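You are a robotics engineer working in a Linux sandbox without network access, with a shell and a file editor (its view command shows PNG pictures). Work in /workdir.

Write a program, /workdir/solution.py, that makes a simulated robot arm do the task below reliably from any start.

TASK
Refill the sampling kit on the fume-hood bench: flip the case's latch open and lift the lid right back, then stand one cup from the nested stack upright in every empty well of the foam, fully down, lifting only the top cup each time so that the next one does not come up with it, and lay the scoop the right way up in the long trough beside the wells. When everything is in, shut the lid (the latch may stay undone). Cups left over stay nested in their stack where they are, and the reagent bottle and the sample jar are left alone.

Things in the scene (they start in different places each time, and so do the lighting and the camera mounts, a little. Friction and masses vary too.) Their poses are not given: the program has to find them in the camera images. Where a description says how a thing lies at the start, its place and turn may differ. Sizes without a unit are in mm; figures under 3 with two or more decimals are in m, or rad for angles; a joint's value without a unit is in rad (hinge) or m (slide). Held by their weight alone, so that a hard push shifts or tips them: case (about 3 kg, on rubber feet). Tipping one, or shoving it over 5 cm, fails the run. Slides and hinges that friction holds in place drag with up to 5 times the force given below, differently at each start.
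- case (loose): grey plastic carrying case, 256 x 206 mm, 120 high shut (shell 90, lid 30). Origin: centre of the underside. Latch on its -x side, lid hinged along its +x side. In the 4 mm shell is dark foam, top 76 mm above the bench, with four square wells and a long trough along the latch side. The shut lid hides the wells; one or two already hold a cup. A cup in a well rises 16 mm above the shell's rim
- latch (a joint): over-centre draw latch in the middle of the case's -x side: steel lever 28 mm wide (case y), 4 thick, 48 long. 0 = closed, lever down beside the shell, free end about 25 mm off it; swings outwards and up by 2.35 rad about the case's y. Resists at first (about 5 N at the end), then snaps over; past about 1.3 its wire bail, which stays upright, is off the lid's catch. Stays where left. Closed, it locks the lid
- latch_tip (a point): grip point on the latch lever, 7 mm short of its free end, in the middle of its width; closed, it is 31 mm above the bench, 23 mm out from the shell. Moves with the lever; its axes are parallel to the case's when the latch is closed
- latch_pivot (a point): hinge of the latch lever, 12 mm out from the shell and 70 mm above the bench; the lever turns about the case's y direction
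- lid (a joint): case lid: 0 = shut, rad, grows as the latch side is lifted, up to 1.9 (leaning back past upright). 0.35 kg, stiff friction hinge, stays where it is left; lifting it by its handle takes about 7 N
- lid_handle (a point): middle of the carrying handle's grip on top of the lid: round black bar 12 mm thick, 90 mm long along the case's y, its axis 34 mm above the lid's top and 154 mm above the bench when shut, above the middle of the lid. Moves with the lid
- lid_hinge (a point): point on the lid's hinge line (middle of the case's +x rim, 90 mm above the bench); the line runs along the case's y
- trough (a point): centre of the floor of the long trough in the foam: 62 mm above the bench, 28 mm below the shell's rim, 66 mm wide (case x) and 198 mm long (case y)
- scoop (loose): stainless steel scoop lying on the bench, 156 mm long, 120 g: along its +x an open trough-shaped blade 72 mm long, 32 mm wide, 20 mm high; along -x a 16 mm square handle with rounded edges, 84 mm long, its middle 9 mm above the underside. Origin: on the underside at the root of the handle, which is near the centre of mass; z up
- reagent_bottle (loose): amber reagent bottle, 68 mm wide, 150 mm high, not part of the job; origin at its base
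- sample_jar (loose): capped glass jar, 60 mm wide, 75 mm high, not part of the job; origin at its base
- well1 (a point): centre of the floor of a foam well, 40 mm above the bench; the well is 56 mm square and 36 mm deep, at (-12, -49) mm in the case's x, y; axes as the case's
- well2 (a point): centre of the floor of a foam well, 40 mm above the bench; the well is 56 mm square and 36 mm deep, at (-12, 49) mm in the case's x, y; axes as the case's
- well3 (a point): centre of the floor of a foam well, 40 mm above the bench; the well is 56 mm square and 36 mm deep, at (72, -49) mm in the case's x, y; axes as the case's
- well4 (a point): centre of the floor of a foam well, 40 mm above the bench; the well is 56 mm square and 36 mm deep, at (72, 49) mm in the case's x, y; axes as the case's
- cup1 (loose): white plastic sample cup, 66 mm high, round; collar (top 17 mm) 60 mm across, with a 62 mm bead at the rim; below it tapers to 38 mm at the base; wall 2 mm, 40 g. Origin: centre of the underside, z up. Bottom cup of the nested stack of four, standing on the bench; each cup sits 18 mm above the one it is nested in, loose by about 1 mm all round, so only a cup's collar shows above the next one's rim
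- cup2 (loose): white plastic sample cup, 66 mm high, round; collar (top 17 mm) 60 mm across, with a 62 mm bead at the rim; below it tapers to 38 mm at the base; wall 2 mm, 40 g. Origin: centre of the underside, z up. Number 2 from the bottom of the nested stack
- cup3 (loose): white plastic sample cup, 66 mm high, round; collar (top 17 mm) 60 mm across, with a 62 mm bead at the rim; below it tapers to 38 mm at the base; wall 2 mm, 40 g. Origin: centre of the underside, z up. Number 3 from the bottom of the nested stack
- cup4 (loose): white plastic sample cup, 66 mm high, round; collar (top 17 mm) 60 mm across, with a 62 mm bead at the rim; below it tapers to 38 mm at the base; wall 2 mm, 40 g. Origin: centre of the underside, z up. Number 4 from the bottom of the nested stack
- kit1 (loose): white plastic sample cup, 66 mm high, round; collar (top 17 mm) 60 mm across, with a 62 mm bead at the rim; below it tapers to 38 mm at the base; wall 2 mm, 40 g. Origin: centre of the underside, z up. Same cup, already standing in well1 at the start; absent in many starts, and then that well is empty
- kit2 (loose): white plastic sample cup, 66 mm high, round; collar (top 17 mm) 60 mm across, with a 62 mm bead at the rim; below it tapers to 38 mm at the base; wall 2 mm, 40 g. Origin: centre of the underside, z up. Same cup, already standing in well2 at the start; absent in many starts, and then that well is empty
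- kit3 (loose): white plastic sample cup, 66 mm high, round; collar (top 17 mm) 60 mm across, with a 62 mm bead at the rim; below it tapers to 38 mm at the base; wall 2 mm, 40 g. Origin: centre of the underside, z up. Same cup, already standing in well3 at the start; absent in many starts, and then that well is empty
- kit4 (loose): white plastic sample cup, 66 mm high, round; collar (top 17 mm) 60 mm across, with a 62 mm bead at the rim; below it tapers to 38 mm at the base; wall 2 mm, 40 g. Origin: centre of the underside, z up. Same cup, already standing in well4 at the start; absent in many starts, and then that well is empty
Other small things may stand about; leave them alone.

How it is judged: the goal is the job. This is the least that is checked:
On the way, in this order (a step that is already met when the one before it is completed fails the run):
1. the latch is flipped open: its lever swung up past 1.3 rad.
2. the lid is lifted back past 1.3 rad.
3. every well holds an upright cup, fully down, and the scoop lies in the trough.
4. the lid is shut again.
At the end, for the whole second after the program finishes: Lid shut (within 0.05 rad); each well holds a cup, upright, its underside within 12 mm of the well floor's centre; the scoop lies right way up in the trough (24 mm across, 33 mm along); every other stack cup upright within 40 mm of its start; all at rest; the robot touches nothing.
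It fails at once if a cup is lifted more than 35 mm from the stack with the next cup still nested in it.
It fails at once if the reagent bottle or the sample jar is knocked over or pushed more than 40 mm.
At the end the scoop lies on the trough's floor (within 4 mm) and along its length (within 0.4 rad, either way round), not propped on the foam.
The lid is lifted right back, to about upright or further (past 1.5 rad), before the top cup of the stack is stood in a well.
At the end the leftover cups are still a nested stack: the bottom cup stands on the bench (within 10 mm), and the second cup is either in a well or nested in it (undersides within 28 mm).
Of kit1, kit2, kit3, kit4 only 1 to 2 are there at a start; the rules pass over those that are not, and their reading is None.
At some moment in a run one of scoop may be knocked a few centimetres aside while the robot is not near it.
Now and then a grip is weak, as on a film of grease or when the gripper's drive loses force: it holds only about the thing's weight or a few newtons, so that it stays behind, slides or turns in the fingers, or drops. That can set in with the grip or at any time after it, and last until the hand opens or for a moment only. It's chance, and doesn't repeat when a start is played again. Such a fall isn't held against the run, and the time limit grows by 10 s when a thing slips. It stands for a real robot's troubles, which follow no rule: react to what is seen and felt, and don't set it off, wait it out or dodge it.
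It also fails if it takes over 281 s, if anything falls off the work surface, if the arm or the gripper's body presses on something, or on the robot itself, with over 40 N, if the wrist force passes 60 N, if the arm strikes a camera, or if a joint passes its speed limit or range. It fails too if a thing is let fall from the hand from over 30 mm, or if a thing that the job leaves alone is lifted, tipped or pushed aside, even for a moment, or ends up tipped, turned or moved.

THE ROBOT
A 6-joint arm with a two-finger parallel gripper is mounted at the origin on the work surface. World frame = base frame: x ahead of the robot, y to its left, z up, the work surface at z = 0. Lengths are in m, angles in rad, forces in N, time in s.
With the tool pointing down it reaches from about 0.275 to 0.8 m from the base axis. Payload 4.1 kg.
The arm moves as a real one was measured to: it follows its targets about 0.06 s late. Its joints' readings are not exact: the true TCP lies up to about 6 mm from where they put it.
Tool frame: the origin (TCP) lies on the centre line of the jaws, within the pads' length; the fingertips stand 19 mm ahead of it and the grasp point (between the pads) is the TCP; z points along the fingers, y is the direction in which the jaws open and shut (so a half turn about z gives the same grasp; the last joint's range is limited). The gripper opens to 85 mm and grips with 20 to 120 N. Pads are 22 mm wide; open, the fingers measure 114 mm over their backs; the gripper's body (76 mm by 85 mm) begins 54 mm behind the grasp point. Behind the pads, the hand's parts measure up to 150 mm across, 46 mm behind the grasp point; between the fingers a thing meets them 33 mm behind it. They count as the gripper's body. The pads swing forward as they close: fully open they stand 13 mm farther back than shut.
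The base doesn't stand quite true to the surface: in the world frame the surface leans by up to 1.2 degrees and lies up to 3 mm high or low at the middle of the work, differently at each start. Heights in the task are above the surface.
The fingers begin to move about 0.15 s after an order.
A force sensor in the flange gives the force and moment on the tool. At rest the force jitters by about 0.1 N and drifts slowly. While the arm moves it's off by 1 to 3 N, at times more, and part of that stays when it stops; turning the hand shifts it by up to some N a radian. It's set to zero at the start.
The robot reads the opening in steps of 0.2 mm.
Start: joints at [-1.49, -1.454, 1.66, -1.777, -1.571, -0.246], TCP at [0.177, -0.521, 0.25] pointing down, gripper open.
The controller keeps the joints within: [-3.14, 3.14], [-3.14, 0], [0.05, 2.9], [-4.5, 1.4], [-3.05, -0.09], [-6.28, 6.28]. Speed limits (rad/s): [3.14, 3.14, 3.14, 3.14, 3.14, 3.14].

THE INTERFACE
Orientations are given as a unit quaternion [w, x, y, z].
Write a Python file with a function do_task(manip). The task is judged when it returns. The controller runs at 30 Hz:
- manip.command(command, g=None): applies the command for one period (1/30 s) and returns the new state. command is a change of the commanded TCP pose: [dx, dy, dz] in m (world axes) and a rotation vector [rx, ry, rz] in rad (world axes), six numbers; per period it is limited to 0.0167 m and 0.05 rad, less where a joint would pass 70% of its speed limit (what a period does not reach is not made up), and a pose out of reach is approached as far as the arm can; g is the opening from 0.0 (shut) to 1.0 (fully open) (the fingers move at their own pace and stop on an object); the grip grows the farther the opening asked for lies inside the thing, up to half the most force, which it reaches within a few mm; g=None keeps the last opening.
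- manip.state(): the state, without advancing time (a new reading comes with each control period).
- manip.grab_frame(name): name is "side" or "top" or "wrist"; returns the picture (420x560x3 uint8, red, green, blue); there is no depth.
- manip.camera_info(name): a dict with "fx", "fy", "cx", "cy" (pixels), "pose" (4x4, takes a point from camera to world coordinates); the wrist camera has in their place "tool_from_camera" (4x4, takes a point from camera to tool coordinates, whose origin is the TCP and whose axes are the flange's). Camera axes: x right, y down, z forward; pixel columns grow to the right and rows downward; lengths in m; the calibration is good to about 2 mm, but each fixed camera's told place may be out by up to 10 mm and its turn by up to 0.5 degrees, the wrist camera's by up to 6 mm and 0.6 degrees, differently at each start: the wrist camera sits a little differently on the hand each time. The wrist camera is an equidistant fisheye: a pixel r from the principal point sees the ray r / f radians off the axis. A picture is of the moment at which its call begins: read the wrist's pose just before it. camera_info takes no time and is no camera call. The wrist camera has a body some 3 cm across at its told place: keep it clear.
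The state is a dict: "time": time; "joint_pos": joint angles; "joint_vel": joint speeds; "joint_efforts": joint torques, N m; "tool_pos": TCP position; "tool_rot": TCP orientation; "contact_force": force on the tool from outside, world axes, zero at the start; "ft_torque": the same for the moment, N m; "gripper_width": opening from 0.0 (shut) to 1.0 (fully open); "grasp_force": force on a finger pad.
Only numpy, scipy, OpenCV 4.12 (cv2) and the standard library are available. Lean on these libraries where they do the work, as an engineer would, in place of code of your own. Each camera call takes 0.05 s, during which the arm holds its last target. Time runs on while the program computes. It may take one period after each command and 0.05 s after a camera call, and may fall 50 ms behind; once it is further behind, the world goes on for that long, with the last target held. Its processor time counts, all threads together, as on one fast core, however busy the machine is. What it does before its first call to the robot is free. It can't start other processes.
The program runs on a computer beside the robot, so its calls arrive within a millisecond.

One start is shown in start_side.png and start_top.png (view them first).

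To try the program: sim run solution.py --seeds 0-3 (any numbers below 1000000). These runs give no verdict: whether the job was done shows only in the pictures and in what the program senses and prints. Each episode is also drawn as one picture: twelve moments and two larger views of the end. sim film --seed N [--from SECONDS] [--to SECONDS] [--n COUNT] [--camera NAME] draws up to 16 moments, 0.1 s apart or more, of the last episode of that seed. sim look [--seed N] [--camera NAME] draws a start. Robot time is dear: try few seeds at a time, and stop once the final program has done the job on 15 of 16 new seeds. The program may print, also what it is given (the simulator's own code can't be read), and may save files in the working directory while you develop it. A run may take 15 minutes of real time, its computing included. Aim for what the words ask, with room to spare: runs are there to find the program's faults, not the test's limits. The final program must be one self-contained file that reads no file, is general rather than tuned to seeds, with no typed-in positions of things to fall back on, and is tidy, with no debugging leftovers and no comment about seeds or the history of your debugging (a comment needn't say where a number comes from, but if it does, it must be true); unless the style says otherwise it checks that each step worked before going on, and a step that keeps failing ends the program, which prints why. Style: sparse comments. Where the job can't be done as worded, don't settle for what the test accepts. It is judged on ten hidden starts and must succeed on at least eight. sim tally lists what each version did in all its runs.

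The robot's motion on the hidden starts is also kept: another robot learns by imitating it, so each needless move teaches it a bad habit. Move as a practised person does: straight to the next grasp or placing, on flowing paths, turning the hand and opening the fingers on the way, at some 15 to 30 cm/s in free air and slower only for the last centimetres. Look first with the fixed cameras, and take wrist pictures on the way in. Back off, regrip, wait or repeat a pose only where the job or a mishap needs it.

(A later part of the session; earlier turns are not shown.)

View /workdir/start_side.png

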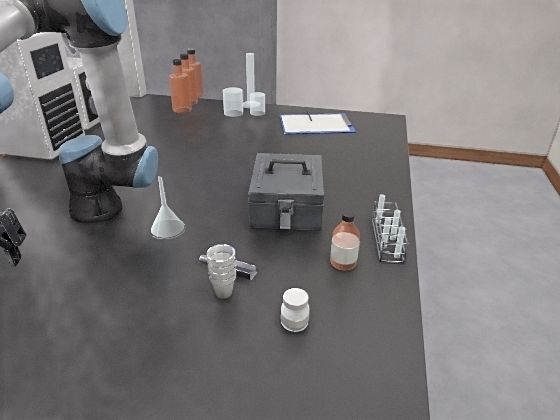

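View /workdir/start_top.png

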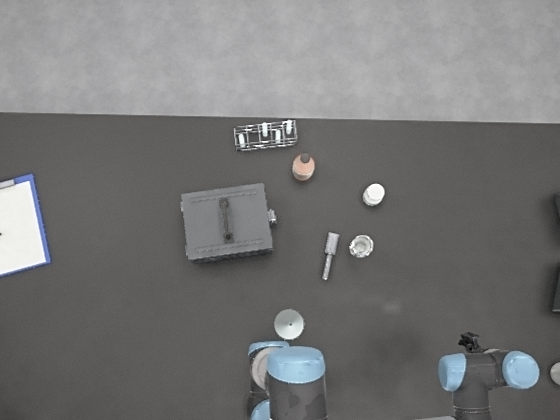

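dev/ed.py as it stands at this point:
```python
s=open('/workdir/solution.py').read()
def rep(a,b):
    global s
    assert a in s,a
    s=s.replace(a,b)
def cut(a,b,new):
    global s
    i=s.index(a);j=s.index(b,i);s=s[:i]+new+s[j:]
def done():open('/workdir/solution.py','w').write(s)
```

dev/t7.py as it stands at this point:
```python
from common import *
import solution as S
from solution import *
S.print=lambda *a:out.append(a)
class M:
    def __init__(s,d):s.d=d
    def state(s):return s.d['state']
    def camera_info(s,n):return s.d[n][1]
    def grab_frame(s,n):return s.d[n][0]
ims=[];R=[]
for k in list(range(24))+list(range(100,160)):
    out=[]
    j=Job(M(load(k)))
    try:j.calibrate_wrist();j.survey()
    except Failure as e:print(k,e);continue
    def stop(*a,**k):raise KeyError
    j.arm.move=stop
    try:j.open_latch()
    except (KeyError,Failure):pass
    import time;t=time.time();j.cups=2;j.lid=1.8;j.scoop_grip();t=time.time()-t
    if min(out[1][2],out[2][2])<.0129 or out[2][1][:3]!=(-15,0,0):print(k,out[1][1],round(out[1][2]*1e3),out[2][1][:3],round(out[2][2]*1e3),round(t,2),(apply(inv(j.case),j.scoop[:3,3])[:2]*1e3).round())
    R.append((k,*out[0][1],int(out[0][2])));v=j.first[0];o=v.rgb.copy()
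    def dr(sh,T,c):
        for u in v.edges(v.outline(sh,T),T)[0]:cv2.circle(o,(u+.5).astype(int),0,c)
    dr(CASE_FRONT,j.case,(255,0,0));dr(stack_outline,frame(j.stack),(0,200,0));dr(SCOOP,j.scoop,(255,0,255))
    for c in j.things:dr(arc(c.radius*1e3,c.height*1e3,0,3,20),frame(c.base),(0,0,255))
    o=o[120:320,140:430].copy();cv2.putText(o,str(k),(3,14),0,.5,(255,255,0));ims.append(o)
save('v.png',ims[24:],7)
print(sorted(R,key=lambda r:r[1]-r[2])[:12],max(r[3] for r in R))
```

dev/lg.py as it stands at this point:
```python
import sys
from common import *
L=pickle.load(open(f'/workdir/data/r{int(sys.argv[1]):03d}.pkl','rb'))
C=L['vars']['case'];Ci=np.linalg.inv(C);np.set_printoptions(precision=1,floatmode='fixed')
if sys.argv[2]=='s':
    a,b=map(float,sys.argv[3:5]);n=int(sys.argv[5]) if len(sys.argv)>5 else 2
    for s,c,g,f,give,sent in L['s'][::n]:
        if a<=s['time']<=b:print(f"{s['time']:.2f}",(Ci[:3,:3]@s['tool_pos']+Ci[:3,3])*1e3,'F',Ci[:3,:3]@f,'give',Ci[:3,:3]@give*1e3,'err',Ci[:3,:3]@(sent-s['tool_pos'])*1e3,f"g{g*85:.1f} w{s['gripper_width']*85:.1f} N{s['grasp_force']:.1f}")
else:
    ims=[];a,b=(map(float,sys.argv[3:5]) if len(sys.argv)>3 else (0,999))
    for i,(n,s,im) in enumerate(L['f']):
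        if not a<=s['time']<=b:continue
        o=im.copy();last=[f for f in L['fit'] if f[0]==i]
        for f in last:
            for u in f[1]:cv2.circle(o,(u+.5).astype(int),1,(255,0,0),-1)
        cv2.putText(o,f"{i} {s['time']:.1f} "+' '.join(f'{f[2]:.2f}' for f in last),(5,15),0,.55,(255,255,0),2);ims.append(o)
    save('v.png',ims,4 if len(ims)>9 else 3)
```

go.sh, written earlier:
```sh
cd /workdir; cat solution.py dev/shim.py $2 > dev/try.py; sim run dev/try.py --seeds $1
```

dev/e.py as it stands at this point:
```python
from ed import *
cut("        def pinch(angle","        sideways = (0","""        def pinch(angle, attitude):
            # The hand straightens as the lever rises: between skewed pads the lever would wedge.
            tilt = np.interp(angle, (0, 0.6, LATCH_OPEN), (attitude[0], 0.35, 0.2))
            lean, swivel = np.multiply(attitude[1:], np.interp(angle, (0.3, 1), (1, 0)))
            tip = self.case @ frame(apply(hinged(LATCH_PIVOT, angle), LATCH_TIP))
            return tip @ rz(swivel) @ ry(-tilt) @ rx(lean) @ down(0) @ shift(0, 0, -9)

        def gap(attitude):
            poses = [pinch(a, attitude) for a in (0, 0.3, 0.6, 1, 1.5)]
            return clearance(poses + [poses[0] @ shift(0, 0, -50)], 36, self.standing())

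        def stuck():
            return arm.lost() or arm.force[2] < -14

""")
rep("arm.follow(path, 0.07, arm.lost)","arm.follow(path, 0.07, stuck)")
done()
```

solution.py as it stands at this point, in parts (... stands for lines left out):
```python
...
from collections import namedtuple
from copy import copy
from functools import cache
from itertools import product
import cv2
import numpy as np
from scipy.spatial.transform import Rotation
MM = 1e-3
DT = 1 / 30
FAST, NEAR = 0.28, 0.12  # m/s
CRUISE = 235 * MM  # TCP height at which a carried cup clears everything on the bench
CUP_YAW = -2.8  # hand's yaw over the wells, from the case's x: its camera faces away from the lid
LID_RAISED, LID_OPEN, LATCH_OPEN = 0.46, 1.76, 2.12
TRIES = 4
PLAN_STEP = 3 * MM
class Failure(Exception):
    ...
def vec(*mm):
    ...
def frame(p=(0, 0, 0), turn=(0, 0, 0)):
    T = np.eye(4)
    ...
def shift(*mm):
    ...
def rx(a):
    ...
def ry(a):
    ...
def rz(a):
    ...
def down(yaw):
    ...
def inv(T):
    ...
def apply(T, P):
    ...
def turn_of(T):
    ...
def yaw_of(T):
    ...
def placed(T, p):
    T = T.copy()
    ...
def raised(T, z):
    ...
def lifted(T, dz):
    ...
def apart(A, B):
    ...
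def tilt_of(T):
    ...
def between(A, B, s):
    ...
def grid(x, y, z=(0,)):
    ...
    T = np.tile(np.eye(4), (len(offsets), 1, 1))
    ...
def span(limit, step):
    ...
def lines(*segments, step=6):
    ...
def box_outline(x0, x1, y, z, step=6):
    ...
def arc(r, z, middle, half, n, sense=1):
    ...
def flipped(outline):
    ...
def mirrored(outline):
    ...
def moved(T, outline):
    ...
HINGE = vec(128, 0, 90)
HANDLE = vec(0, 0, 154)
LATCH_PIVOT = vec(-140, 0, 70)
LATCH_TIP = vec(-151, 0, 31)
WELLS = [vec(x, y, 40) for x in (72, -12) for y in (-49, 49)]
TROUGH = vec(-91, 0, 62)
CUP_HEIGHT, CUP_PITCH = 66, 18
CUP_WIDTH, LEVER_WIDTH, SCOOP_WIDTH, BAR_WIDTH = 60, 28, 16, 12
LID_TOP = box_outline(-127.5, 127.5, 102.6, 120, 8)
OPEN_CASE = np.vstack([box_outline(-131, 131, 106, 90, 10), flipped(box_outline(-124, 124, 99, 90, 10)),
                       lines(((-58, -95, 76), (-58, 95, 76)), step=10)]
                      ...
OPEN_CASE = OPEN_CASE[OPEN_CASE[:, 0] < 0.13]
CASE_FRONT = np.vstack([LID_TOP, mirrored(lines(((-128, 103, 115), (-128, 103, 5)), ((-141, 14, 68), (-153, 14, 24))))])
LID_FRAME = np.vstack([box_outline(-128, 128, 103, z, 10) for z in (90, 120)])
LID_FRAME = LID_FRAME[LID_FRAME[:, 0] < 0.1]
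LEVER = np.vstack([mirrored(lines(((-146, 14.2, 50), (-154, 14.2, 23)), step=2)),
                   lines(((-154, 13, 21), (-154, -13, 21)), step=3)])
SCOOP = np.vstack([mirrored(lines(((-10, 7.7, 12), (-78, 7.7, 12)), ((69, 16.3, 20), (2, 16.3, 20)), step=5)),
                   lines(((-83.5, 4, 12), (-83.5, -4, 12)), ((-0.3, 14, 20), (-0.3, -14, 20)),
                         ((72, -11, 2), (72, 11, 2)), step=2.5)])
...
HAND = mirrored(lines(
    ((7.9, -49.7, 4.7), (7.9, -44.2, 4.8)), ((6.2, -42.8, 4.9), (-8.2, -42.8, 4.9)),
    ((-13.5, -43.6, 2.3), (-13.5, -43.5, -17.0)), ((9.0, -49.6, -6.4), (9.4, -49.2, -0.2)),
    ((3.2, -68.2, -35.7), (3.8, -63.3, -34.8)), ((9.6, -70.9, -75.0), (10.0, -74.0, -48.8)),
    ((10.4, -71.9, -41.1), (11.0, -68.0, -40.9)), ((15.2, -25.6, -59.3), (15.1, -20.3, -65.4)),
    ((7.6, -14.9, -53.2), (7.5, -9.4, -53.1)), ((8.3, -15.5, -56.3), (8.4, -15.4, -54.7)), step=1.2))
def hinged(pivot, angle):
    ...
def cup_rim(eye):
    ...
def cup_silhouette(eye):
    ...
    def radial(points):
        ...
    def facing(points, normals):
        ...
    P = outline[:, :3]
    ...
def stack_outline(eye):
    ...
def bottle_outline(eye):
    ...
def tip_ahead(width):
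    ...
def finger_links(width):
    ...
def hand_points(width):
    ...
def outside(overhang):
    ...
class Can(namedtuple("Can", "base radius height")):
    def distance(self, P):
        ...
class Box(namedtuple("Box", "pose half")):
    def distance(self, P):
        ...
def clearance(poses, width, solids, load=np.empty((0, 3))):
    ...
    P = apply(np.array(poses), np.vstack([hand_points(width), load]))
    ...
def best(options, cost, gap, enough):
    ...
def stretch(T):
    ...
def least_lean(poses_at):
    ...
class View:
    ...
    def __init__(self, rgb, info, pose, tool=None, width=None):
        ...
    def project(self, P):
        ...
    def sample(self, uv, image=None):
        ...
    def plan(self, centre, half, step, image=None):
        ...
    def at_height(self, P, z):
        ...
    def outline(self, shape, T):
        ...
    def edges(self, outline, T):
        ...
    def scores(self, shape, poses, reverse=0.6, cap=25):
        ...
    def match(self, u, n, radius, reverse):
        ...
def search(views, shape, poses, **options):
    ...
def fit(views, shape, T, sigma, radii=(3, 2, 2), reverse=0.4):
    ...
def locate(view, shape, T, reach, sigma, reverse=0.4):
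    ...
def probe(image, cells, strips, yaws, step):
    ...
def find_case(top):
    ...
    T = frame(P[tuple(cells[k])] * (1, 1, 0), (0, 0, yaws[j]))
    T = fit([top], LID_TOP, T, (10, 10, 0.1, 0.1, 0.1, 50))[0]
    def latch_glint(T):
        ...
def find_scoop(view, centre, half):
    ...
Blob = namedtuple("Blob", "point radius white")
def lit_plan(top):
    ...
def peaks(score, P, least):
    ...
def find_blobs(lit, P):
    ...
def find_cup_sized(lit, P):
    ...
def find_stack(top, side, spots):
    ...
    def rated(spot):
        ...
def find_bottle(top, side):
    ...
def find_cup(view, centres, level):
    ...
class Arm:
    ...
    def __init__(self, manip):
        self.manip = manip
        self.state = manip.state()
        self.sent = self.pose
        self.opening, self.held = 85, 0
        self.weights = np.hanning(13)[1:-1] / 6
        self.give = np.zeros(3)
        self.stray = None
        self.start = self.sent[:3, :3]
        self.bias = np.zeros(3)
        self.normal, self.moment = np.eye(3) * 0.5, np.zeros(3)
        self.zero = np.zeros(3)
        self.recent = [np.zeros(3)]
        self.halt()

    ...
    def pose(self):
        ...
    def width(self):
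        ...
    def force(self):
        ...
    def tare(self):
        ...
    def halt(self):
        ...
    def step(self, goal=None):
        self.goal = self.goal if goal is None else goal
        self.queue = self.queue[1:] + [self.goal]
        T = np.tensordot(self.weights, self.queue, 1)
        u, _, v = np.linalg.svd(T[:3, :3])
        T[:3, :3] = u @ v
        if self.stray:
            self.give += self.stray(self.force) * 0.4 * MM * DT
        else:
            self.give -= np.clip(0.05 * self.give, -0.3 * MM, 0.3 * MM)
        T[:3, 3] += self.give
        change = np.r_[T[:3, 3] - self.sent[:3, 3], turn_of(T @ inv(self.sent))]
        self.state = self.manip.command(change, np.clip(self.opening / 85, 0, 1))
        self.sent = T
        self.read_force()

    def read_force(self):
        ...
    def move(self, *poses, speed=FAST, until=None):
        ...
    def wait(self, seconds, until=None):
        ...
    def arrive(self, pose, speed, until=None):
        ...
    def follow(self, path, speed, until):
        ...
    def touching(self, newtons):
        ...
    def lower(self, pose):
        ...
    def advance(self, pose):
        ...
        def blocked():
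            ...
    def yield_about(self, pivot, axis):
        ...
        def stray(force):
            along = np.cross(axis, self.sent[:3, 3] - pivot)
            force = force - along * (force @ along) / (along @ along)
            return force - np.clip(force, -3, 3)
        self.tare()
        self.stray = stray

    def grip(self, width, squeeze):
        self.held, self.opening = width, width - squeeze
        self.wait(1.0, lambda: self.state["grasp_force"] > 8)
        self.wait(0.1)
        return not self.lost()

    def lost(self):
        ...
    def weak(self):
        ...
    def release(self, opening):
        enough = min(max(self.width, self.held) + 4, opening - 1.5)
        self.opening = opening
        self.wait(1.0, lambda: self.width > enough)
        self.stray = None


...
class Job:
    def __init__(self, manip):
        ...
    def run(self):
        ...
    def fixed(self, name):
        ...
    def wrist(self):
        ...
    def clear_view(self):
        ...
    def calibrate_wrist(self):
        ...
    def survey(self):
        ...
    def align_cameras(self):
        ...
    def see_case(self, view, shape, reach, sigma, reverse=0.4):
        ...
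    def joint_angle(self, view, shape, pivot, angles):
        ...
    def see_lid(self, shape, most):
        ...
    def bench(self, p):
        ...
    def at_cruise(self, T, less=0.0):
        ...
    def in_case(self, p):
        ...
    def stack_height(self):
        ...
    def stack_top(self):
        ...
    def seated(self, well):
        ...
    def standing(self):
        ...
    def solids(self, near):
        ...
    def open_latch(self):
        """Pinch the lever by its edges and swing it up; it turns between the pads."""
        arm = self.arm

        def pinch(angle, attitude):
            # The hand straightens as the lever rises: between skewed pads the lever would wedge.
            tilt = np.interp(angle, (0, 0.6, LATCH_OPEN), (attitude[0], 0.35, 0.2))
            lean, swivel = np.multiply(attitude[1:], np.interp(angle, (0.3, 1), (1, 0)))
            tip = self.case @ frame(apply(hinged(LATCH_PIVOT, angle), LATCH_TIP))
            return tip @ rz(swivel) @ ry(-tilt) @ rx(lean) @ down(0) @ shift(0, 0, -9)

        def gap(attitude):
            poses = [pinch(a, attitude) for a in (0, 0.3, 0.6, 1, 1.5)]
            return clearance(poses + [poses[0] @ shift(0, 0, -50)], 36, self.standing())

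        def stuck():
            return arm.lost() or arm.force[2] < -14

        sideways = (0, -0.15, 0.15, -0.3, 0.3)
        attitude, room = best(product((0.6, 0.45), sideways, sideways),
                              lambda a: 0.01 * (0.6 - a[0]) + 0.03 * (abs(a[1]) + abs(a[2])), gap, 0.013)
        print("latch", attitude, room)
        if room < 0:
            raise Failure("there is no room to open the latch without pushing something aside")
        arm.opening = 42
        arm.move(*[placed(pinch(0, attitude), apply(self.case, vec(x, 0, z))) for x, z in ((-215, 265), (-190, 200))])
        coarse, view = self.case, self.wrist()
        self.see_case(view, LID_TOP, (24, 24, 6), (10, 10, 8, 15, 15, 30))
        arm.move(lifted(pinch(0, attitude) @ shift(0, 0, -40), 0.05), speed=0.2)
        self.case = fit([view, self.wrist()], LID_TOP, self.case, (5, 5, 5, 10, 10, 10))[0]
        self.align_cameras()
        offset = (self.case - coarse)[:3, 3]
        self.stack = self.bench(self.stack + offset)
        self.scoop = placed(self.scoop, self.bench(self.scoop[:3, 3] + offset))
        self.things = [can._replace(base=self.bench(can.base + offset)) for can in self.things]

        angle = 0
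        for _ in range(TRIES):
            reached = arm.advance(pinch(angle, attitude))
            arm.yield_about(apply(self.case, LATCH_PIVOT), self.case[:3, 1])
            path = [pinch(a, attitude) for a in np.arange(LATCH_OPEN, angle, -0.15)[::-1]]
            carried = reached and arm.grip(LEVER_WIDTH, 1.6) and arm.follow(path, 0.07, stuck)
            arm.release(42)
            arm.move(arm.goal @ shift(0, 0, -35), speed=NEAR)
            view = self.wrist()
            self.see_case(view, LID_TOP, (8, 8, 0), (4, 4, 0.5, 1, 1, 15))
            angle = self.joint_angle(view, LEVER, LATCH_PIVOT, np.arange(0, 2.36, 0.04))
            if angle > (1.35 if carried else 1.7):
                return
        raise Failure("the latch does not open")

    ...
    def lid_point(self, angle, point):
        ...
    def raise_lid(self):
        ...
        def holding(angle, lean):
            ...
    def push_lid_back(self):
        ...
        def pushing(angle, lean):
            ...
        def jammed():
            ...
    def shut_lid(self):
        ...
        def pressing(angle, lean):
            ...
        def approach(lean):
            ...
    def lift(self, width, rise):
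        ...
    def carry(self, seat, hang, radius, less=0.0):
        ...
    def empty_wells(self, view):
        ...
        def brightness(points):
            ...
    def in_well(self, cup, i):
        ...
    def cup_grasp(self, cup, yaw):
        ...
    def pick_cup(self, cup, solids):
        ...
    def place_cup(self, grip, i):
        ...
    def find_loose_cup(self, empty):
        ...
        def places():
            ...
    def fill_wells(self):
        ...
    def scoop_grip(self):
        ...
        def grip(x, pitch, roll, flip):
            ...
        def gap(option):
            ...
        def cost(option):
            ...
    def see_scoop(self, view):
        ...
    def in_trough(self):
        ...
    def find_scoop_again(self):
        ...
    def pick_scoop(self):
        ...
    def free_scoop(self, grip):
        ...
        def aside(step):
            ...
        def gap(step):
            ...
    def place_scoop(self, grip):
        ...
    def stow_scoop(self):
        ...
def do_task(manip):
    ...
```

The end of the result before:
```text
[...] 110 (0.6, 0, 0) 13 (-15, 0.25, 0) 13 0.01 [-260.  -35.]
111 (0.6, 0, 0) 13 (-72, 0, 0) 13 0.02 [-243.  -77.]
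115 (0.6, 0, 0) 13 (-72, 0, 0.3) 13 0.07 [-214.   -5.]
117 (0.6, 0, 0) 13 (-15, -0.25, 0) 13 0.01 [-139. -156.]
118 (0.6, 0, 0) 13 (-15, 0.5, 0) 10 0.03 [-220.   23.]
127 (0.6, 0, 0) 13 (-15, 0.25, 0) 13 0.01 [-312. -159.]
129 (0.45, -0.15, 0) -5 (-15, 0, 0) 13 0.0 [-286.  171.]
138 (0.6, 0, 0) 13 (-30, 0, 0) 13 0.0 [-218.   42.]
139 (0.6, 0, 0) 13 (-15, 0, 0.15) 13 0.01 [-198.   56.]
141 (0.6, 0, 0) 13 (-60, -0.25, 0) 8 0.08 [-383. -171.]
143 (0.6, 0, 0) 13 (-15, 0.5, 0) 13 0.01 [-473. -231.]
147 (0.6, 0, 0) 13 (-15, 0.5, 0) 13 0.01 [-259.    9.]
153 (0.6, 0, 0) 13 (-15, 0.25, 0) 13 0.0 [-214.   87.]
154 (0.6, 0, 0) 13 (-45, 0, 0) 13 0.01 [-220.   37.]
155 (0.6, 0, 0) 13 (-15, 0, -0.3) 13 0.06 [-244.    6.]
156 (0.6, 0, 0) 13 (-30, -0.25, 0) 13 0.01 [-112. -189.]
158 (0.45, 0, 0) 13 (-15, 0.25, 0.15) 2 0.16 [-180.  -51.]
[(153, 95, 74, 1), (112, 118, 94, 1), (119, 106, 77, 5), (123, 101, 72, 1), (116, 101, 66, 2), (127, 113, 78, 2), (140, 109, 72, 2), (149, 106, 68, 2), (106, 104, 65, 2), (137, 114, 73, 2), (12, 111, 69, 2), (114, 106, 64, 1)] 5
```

```bash
cd /workdir/dev; cat > e.py <<'E'
from ed import *
cut("        def pinch(angle","        sideways = (0","""        def pinch(angle, attitude):
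            tilt, lean, swivel = attitude
            tilt = np.interp(angle, (0, 0.6, LATCH_OPEN), (tilt, 0.4, 0.2))
            tip = self.case @ frame(apply(hinged(LATCH_PIVOT, angle), LATCH_TIP))
            return tip @ rz(swivel) @ ry(-tilt) @ rx(lean) @ down(0) @ shift(0, 0, -9)

        def gap(attitude):
            poses = [pinch(a, attitude) for a in (0, 0.6, 1.2, LATCH_OPEN)]
            return clearance(poses + [poses[0] @ shift(0, 0, -50)], 42, self.standing())

""")
rep("""            carried = reached and arm.grip(LEVER_WIDTH, 1.6) and arm.follow(path, 0.07, stuck)
""","""            carried = (reached and arm.grip(LEVER_WIDTH, 1.6, steady=15)
                       and arm.follow(path, 0.07, lambda: arm.lost() or arm.force[2] < -14))
""")
rep("it turns between the pads.","it turns between the pads, so the pinch is light.")
rep("""    def grip(self, width, squeeze):
""","""    def grip(self, width, squeeze, steady=None):
        \"\"\"Close `squeeze` mm inside a thing's width. steady: a pad force to keep to from then on.\"\"\"
""")
rep("""        self.wait(0.1)
        return not self.lost()""","""        self.wait(0.1)
        self.steady = steady
        return not self.lost()""")
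rep("        self.opening = opening\n        self.wait(1.0","        self.opening, self.steady = opening, None\n        self.wait(1.0")
rep("        self.stray = None\n        self.start","        self.stray = self.steady = None\n        self.start")
rep("        T[:3, 3] += self.give\n","""        T[:3, 3] += self.give
        if self.steady:
            self.opening = max(self.opening + 0.006 * (self.state["grasp_force"] - self.steady), self.held - 2)
""")
done()
E
python3 e.py; python3 t7.py 2>&1 | grep -v "(0.6, 0, 0) 13"; cd ..;  dev/go.sh 129 | grep -v "held\|seat\|rim\|cup yaw"; cd dev; python3 lg.py 19 s 4.6 7.2 3
```

```text
14 (0.6, 0, 0.15) -23 (-60, 0, 0) 13 0.01 [-342.   36.]
129 (0.6, -0.3, -0.15) 11 (-15, 0, 0) 13 0.0 [-286.  171.]
158 (0.45, 0, 0) 9 (-15, 0.25, 0.15) 2 0.13 [-180.  -51.]
[(153, 95, 74, 1), (112, 118, 94, 1), (119, 106, 77, 5), (123, 101, 72, 1), (116, 101, 66, 2), (127, 113, 78, 2), (140, 109, 72, 2), (149, 106, 68, 2), (106, 104, 65, 2), (137, 114, 73, 2), (12, 111, 69, 2), (114, 106, 64, 1)] 5
seed 129: ran (50.66 s, 0.34 s of it while the program computed)
  peaks (forces smoothed over 0.04 s; joint_speed as a share of its limit): {'wrist_N': 19.48, 'joint_speed': 0.58}
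  printed:
    [0.4] stack [119, 58] 2
    [0.4] latch (0.6, -0.3, -0.15) 0.011
    [3.0] case 1.0 [-1.114 -5.572  4.762] [-13.313  -1.664   9.052]
    [6.4] case 0.595 [-3.736 -0.391 -0.031] [-0.001 -0.001  2.294]
    [6.4] angle 0.96
    [8.6] case 0.802 [ 4.59   0.283 -0.004] [ 0.002  0.011 -2.046]
    [8.6] angle 1.48
    [10.6] case 0.672 [-0.223 -1.026 -0.037] [  0.011   0.009 -13.697]
    [10.6] angle 1.88
    [11.8] case 0.957 [1.733 2.193 1.653] [ 2.533  0.285 11.26 ]
    [14.3] angle 0.56
    [16.3] angle 0.43
    [20.2] angle 1.76
    [21.0] case 0.786 [13.309 -2.774 -0.31 ] [-0.098 -1.19  -9.516]
    [21.0] wells [1.772 1.797 0.771 0.653]
    [28.0] placed 0.939 [ 0.354 -0.48   1.609] 0.014
    [35.6] placed 0.939 [ 0.222 -0.471  0.528] 0.012
    [36.1] scoop (-15, 0, 0, 3.141592653589793) 0.013
    [37.5] scoop seen [0.22, 0.97] [-310.474  139.853    0.782] [32.954 -3.057  1.262]
    [37.5] scoop (-15, 0, 0, 3.141592653589793) 0.013
    [39.1] grasp [-0.083  0.065  0.057] [-0.134 -0.054 -0.663]
    [39.8] free [0. 0. 0.] 0.006
    [43.4] laid 0.952 [ 1.351 -0.222 -0.008] [ 0.003 -0.01   0.002]
    [49.3] shut 0.944 [ 0.    -0.003 -0.002] [-1.737  2.273  1.403]
    WEAK at 16.36 after 0.08 [(15.1, 32.0), (5.6, 32.0), (2.1, 32.0), (0.0, 32.0), (0.0, 32.0), (0.0, 32.0), (0.0, 32.0), (0.0, 32.0), (0.0, 32.0), (0.0, 32.0), (0.0, 32.0), (0.0, 32.0), (0.0, 32.0), (0.0, 32.0), (0.0, 32.0), (0.0, 32.0), (0.0, 32.0), (0.0, 32.0), (0.0, 32.0), (0.0, 32.0), (0.0, 32.0), (0.0, 32.0), (0.0, 32.0)]
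    log 19
seed 129 drawn, picture: /workdir/pics/film_105_129.png
1 run
4.66 [-171.1    3.2   36.9] F [-0.2  0.3  0.5] give [0.0 0.0 0.0] err [-0.0  0.0  0.0] g26.4 w40.6 N0.0
4.76 [-171.1    3.2   37.0] F [-0.2  0.4  0.3] give [0.0 0.0 0.0] err [-0.0  0.0 -0.0] g26.4 w27.3 N14.8
4.86 [-171.2    3.2   37.1] F [-0.5  2.1  3.1] give [0.0 0.0 0.0] err [ 0.0  0.0 -0.1] g26.4 w26.8 N19.0
4.96 [-171.2    3.2   37.1] F [-0.4  1.9  3.3] give [0.0 0.0 0.0] err [ 0.0  0.0 -0.1] g26.5 w26.8 N19.0
5.06 [-172.0    3.2   37.4] F [1.1 1.3 3.0] give [0.0 0.0 0.0] err [-0.2 -0.0  0.1] g26.5 w26.8 N18.0
5.16 [-174.8    3.2   38.7] F [3.1 1.4 1.3] give [0.0 0.0 0.0] err [-0.8 -0.1  0.4] g26.6 w26.8 N14.8
5.26 [-179.2    3.3   41.1] F [ 3.7  1.2 -2.8] give [0.0 0.0 0.0] err [-1.1 -0.3  0.9] g26.5 w26.8 N10.3
5.36 [-183.8    3.3   44.5] F [ 1.3  2.7 -4.3] give [0.0 0.0 0.0] err [-1.0 -0.4  1.2] g26.4 w26.8 N7.8
5.46 [-188.0    3.3   48.7] F [ 0.0  3.9 -4.9] give [0.0 0.0 0.0] err [-0.8 -0.5  1.4] g26.3 w26.6 N7.8
5.56 [-191.6    3.4   53.5] F [ 0.1  4.6 -5.8] give [0.0 0.0 0.0] err [-0.6 -0.6  1.5] g26.2 w26.6 N10.7
5.66 [-194.5    3.5   58.5] F [-0.5  3.5 -7.0] give [0.0 0.1 0.0] err [-0.5 -0.7  1.8] g26.1 w26.6 N15.3
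5.76 [-196.6    3.5   64.0] F [ -1.5   3.7 -11.1] give [0.0 0.1 0.0] err [-0.3 -0.8  2.1] g26.2 w26.6 N20.6
5.86 [-197.9    3.5   69.8] F [ -2.5   1.8 -13.1] give [0.0 0.1 0.0] err [ 0.0 -0.8  2.2] g26.3 w26.6 N25.9
5.96 [-197.7    3.3   73.0] F [  1.2   1.1 -12.4] give [0.0 0.0 0.0] err [-0.3 -0.5  1.1] g42.0 w26.6 N26.8
6.06 [-197.9    3.1   73.2] F [-3.4  1.3 -7.5] give [0.0 0.0 0.0] err [-0.1 -0.4  0.8] g42.0 w32.4 N0.0
6.16 [-198.1    2.8   74.1] F [-0.3  0.3  0.0] give [0.0 0.0 0.0] err [ 0.0 -0.0  0.1] g42.0 w41.9 N0.0
6.26 [-198.7    3.8   76.4] F [-0.1 -0.5 -0.6] give [0.0 0.0 0.0] err [-0.2  0.1  0.7] g42.0 w42.0 N0.0
6.36 [-200.6    6.4   83.3] F [-0.2 -0.4 -0.8] give [0.0 0.0 0.0] err [-0.5  0.4  1.5] g42.0 w42.0 N0.0
6.51 [-203.4   10.0   93.1] F [ 0.4  0.2 -1.2] give [0.0 0.0 0.0] err [-0.6  0.4  1.6] g42.0 w42.0 N0.0
6.61 [-206.5   12.3   98.4] F [0.0 0.8 2.5] give [0.0 0.0 0.0] err [-0.4  0.5 -0.1] g42.0 w42.0 N0.0
6.71 [-208.0   11.9   93.6] F [-0.6  0.5  2.3] give [0.0 0.0 0.0] err [ 0.1 -0.0 -1.7] g42.0 w42.0 N0.0
6.81 [-206.5    9.1   83.2] F [-0.5  0.7  1.0] give [0.0 0.0 0.0] err [ 0.6 -0.5 -1.6] g42.0 w42.0 N0.0
6.91 [-203.7    6.0   74.3] F [0.3 0.2 0.9] give [0.0 0.0 0.0] err [ 0.4 -0.5 -1.0] g42.0 w42.0 N0.0
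7.01 [-201.7    3.7   68.2] F [ 0.5 -0.3  1.4] give [0.0 0.0 0.0] err [ 0.2 -0.3 -0.7] g42.0 w42.0 N0.0
7.11 [-200.5    2.3   64.6] F [-0.4  0.0  1.6] give [0.0 0.0 0.0] err [ 0.0 -0.2 -0.2] g42.0 w42.0 N0.0
```

```bash
cd /workdir/dev; python3 lg.py 19 s 7.2 16.6 4;python3 lg.py 19 f 6 21
```

View /workdir/v.png

```text
7.28 [-200.2    1.9   63.5] F [-0.1  0.3  0.2] give [0.0 0.0 0.0] err [-0.1 -0.0  0.1] g26.4 w42.0 N0.0
7.41 [-200.2    1.8   63.6] F [0.0 0.2 0.3] give [0.0 0.0 0.0] err [-0.0  0.0  0.0] g26.4 w31.3 N0.4
7.54 [-200.3    1.5   63.8] F [-1.2 -3.7 -0.5] give [-0.0 -0.0 -0.0] err [ 0.1  0.3 -0.2] g26.4 w26.8 N20.6
7.67 [-200.4    1.6   64.0] F [-1.1 -3.9 -2.5] give [-0.0 -0.1 -0.0] err [ 0.1  0.2 -0.0] g26.5 w26.8 N20.7
7.81 [-201.0    1.6   67.4] F [ 1.0 -4.7 -5.1] give [-0.0 -0.2 -0.0] err [-0.2  0.1  0.8] g26.7 w26.8 N23.7
7.94 [-201.5    1.8   74.4] F [  2.3  -3.8 -10.2] give [-0.0 -0.2 -0.0] err [-0.4 -0.2  1.6] g27.0 w26.8 N30.3
8.07 [-200.8    2.1   81.8] F [  0.2  -1.0 -15.2] give [ 0.0 -0.0 -0.0] err [-0.1 -0.5  2.3] g42.0 w27.1 N34.2
8.21 [-200.5    2.1   83.0] F [  0.2  -0.4 -14.2] give [ 0.1 -0.0 -0.0] err [-0.3 -0.5  1.1] g42.0 w28.7 N10.0
8.34 [-200.8    1.6   84.2] F [ 0.1  0.1 -0.5] give [ 0.1 -0.0 -0.0] err [-0.0 -0.0  0.1] g42.0 w42.0 N0.0
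8.47 [-201.8    3.2   88.3] F [ 0.1 -0.0 -1.5] give [ 0.1 -0.0 -0.0] err [-0.3  0.2  1.0] g42.0 w42.0 N0.0
8.66 [-204.9    7.7  100.7] F [ 0.5 -0.7 -0.3] give [ 0.1 -0.0 -0.0] err [-0.3  0.3  1.2] g42.0 w42.0 N0.0
8.79 [-206.0   11.4  111.1] F [-0.4  0.4  2.1] give [ 0.1 -0.0 -0.0] err [0.3 0.4 0.5] g42.0 w42.0 N0.0
8.93 [-202.7   10.4  107.4] F [-0.7  0.6  2.1] give [ 0.0 -0.0 -0.0] err [ 0.6 -0.2 -1.5] g42.0 w42.0 N0.0
9.06 [-199.3    6.5   95.7] F [-0.3  0.7  0.5] give [ 0.0 -0.0 -0.0] err [ 0.2 -0.4 -1.2] g42.0 w42.0 N0.0
9.19 [-197.3    3.7   87.8] F [0.2 0.1 1.6] give [ 0.0 -0.0 -0.0] err [ 0.1 -0.3 -0.5] g42.0 w42.0 N0.0
9.32 [-196.6    2.6   84.6] F [ 0.4 -0.1  1.2] give [ 0.0 -0.0 -0.0] err [-0.0 -0.1  0.0] g42.0 w42.0 N0.0
9.46 [-196.6    2.5   84.5] F [-0.1  0.0  0.1] give [ 0.0 -0.0 -0.0] err [-0.0 -0.0  0.1] g26.4 w42.0 N0.0
9.59 [-196.7    2.6   84.4] F [-0.4  1.6  0.5] give [ 0.0 -0.0 -0.0] err [ 0.1 -0.1  0.1] g26.4 w27.9 N47.3
9.72 [-196.7    2.7   84.4] F [-0.9  2.2 -0.2] give [ 0.0 -0.0 -0.0] err [ 0.1 -0.2  0.2] g26.6 w27.4 N49.7
9.86 [-196.6    2.7   84.9] F [-1.6  1.4 -2.4] give [ 0.0 -0.0 -0.0] err [ 0.2 -0.2  0.5] g27.4 w27.4 N50.3
9.99 [-195.4    2.9   88.7] F [-4.8 -2.4 -9.4] give [ 0.0 -0.0 -0.0] err [ 0.6 -0.4  1.5] g28.3 w27.6 N54.1
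10.12 [-193.5    3.1   92.8] F [ -6.1   2.3 -11.1] give [0.0 0.0 0.0] err [ 0.4 -0.6  1.0] g42.0 w28.4 N43.0
10.26 [-193.2    2.7   93.3] F [-0.8  0.2 -1.4] give [0.0 0.0 0.0] err [ 0.1 -0.2  0.4] g42.0 w39.4 N0.0
10.39 [-193.4    3.1   94.9] F [-0.1 -0.1 -0.6] give [0.0 0.0 0.0] err [-0.1  0.0  0.5] g42.0 w42.0 N0.0
10.53 [-195.1    6.1  103.2] F [ 0.3  0.1 -1.4] give [0.0 0.0 0.0] err [-0.4  0.3  1.5] g42.0 w42.0 N0.0
10.71 [-197.9   10.8  117.7] F [ 0.3 -0.0 -0.9] give [0.0 0.0 0.0] err [-0.4  0.4  2.1] g42.0 w42.0 N0.0
10.84 [-199.6   13.5  139.8] F [-0.1 -0.8 -2.3] give [0.0 0.0 0.0] err [-0.1  0.0  3.2] g32.0 w42.0 N0.0
10.97 [-196.1   13.4  166.7] F [-1.2  0.0  0.4] give [0.0 0.0 0.0] err [1.3 0.0 2.4] g32.0 w36.2 N0.0
11.11 [-179.6   13.6  181.9] F [-1.7  0.1  2.0] give [0.0 0.0 0.0] err [2.7 0.1 0.8] g32.0 w32.0 N0.0
11.24 [-156.6   14.0  190.5] F [0.8 0.5 0.1] give [0.0 0.0 0.0] err [2.5 0.0 0.9] g32.0 w32.0 N0.0
11.38 [-133.6   14.4  198.9] F [-0.7  1.5 -0.5] give [0.0 0.0 0.0] err [2.4 0.0 0.9] g32.0 w32.0 N0.0
11.51 [-110.8   14.8  207.4] F [-1.4 -1.3  0.3] give [0.0 0.0 0.0] err [2.3 0.1 0.9] g32.0 w32.0 N0.0
11.64 [-87.9  15.2 215.8] F [ 0.0  0.2 -0.2] give [0.0 0.0 0.0] err [2.3 0.0 0.9] g32.0 w32.0 N0.0
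11.82 [-64.3  15.7 224.4] F [-3.3  0.3 -0.4] give [0.0 0.0 0.0] err [ 1.6 -0.0  0.7] g32.0 w32.0 N0.0
11.96 [-44.0  14.5 228.0] F [-0.0  0.2  1.4] give [0.0 0.0 0.0] err [ 2.1 -0.0 -0.5] g32.0 w32.0 N0.0
12.09 [-27.9   9.8 216.3] F [ 0.6 -0.1 -0.1] give [0.0 0.0 0.0] err [ 1.4 -0.5 -2.4] g32.0 w32.0 N0.0
12.22 [-16.8   4.5 197.2] F [-0.3 -0.7 -2.2] give [0.0 0.0 0.0] err [ 0.8 -0.4 -2.0] g32.0 w32.0 N0.0
12.36 [-13.1   2.6 180.8] F [ 0.2 -1.4 -1.4] give [0.0 0.0 0.0] err [-0.0  0.0 -1.5] g32.0 w32.0 N0.0
12.49 [-13.1   2.7 168.6] F [ 0.4 -0.2 -1.5] give [0.0 0.0 0.0] err [-0.1 -0.0 -0.9] g32.0 w32.0 N0.0
12.62 [-13.1   2.7 161.5] F [-0.0  0.1 -1.2] give [0.0 0.0 0.0] err [-0.0 -0.0 -0.4] g32.0 w32.0 N0.0
12.76 [-13.1   2.7 159.2] F [-0.4  0.0 -0.1] give [0.0 0.0 0.0] err [-0.0 -0.0  0.1] g9.8 w32.0 N0.0
12.89 [-13.1   2.6 159.3] F [-0.5 -0.1  0.3] give [0.0 0.0 0.0] err [-0.0  0.0  0.0] g9.8 w30.7 N0.0
13.03 [-13.1   2.6 159.3] F [-0.6 -0.1  0.1] give [0.0 0.0 0.0] err [-0.1  0.0  0.0] g9.8 w11.4 N7.7
13.16 [-12.9   2.6 159.4] F [1.2 0.6 1.7] give [ 0.1 -0.0 -0.0] err [-0.2  0.0 -0.1] g9.8 w10.5 N33.8
13.29 [-12.8   2.7 159.5] F [ 0.6 -0.4 -0.8] give [ 0.1 -0.0 -0.0] err [-0.1 -0.0  0.1] g9.8 w10.5 N33.3
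13.43 [-10.9   2.8 163.1] F [ -4.5  -5.5 -10.8] give [ 0.0 -0.1 -0.0] err [ 0.9 -0.2  1.7] g9.8 w10.5 N33.0
13.56 [ -4.8   2.8 173.6] F [ -7.5  -3.2 -10.9] give [ 0.0 -0.1 -0.0] err [ 1.7 -0.2  2.2] g9.8 w10.5 N32.9
13.69 [  3.4   2.8 185.3] F [-10.5  -1.0  -6.6] give [ 0.0 -0.1 -0.0] err [ 2.1 -0.1  1.9] g9.8 w10.5 N32.7
13.82 [ 13.1   3.0 195.8] F [-8.0 -0.6 -7.0] give [ 0.0 -0.1 -0.0] err [ 2.2 -0.2  1.8] g9.8 w10.5 N32.5
13.96 [ 22.6   3.0 204.7] F [-9.2  0.7 -7.2] give [ 0.0 -0.1 -0.0] err [ 2.0 -0.2  1.4] g9.8 w10.5 N32.4
14.09 [ 27.2   3.0 208.6] F [-9.3 -0.2 -6.0] give [ 0.0 -0.1 -0.0] err [ 1.3 -0.1  0.6] g9.8 w10.5 N32.3
14.22 [ 27.5   3.0 208.9] F [-10.1  -0.5  -5.8] give [ 0.0 -0.1 -0.0] err [ 1.1 -0.1  0.5] g32.0 w10.5 N32.3
14.41 [ 28.7   2.9 209.5] F [-0.4 -0.2 -0.2] give [ 0.0 -0.1 -0.0] err [0.0 0.0 0.0] g32.0 w31.6 N0.0
14.54 [ 28.7   3.1 213.4] F [-0.0 -0.4 -0.9] give [ 0.0 -0.1 -0.0] err [-0.0 -0.2  1.2] g32.0 w32.0 N0.0
14.68 [ 27.9   3.3 229.7] F [ 0.5 -0.2 -0.9] give [ 0.0 -0.1 -0.0] err [-0.4 -0.1  2.5] g32.0 w32.0 N0.0
14.81 [ 18.4   6.2 247.9] F [ 2.1 -1.1  0.2] give [ 0.0 -0.1 -0.0] err [-2.2  0.5  1.4] g32.0 w32.0 N0.0
14.94 [ -2.5  12.3 259.7] F [ 1.0  0.7 -0.1] give [ 0.0 -0.1 -0.0] err [-2.7  0.8  1.0] g32.0 w32.0 N0.0
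15.07 [-25.4  19.1 270.4] F [0.4 0.1 0.1] give [ 0.0 -0.0 -0.0] err [-2.5  0.8  1.1] g32.0 w32.0 N0.0
15.21 [-48.0  25.8 281.3] F [-0.2 -0.4 -0.6] give [ 0.0 -0.0 -0.0] err [-2.4  0.8  1.2] g32.0 w32.0 N0.0
15.34 [-70.6  32.5 292.1] F [0.9 0.1 0.7] give [ 0.0 -0.0 -0.0] err [-2.4  0.8  1.2] g32.0 w32.0 N0.0
15.47 [-92.5  38.8 300.2] F [-0.6 -0.3  1.9] give [ 0.0 -0.0 -0.0] err [-2.1  0.8  0.3] g32.0 w32.0 N0.0
15.61 [-110.0   42.9  292.6] F [-0.3 -1.1  1.3] give [ 0.0 -0.0 -0.0] err [-1.4  0.5 -2.0] g32.0 w32.0 N0.0
15.74 [-124.0   45.6  272.5] F [-0.1 -0.5  0.3] give [ 0.0 -0.0 -0.0] err [-1.4  0.3 -2.3] g32.0 w32.0 N0.0
15.88 [-137.7   48.0  251.5] F [ 0.8 -0.6 -0.4] give [ 0.0 -0.0 -0.0] err [-1.4  0.3 -2.2] g32.0 w32.0 N0.0
16.01 [-148.8   50.2  231.2] F [-2.1 -0.9 -0.3] give [ 0.0 -0.0 -0.0] err [-0.6  0.2 -1.8] g32.0 w32.0 N0.0
16.14 [-145.2   51.4  215.2] F [-1.5  0.5  0.1] give [ 0.0 -0.0 -0.0] err [ 1.7 -0.1 -1.1] g32.0 w32.0 N0.0
16.27 [-130.5   51.5  203.7] F [ 0.5  0.1 -0.1] give [ 0.0 -0.0 -0.0] err [ 2.4  0.0 -1.0] g32.0 w32.0 N15.1
16.46 [-125.6   51.5  201.7] F [-7.5  0.5  4.8] give [0.0 0.0 0.0] err [ 0.4  0.1 -0.3] g32.0 w32.0 N2.1
16.59 [-130.4   51.6  204.8] F [ 0.3 -0.3 -0.4] give [0.0 0.0 0.0] err [-1.1 -0.1  0.6] g32.0 w32.0 N0.0
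```

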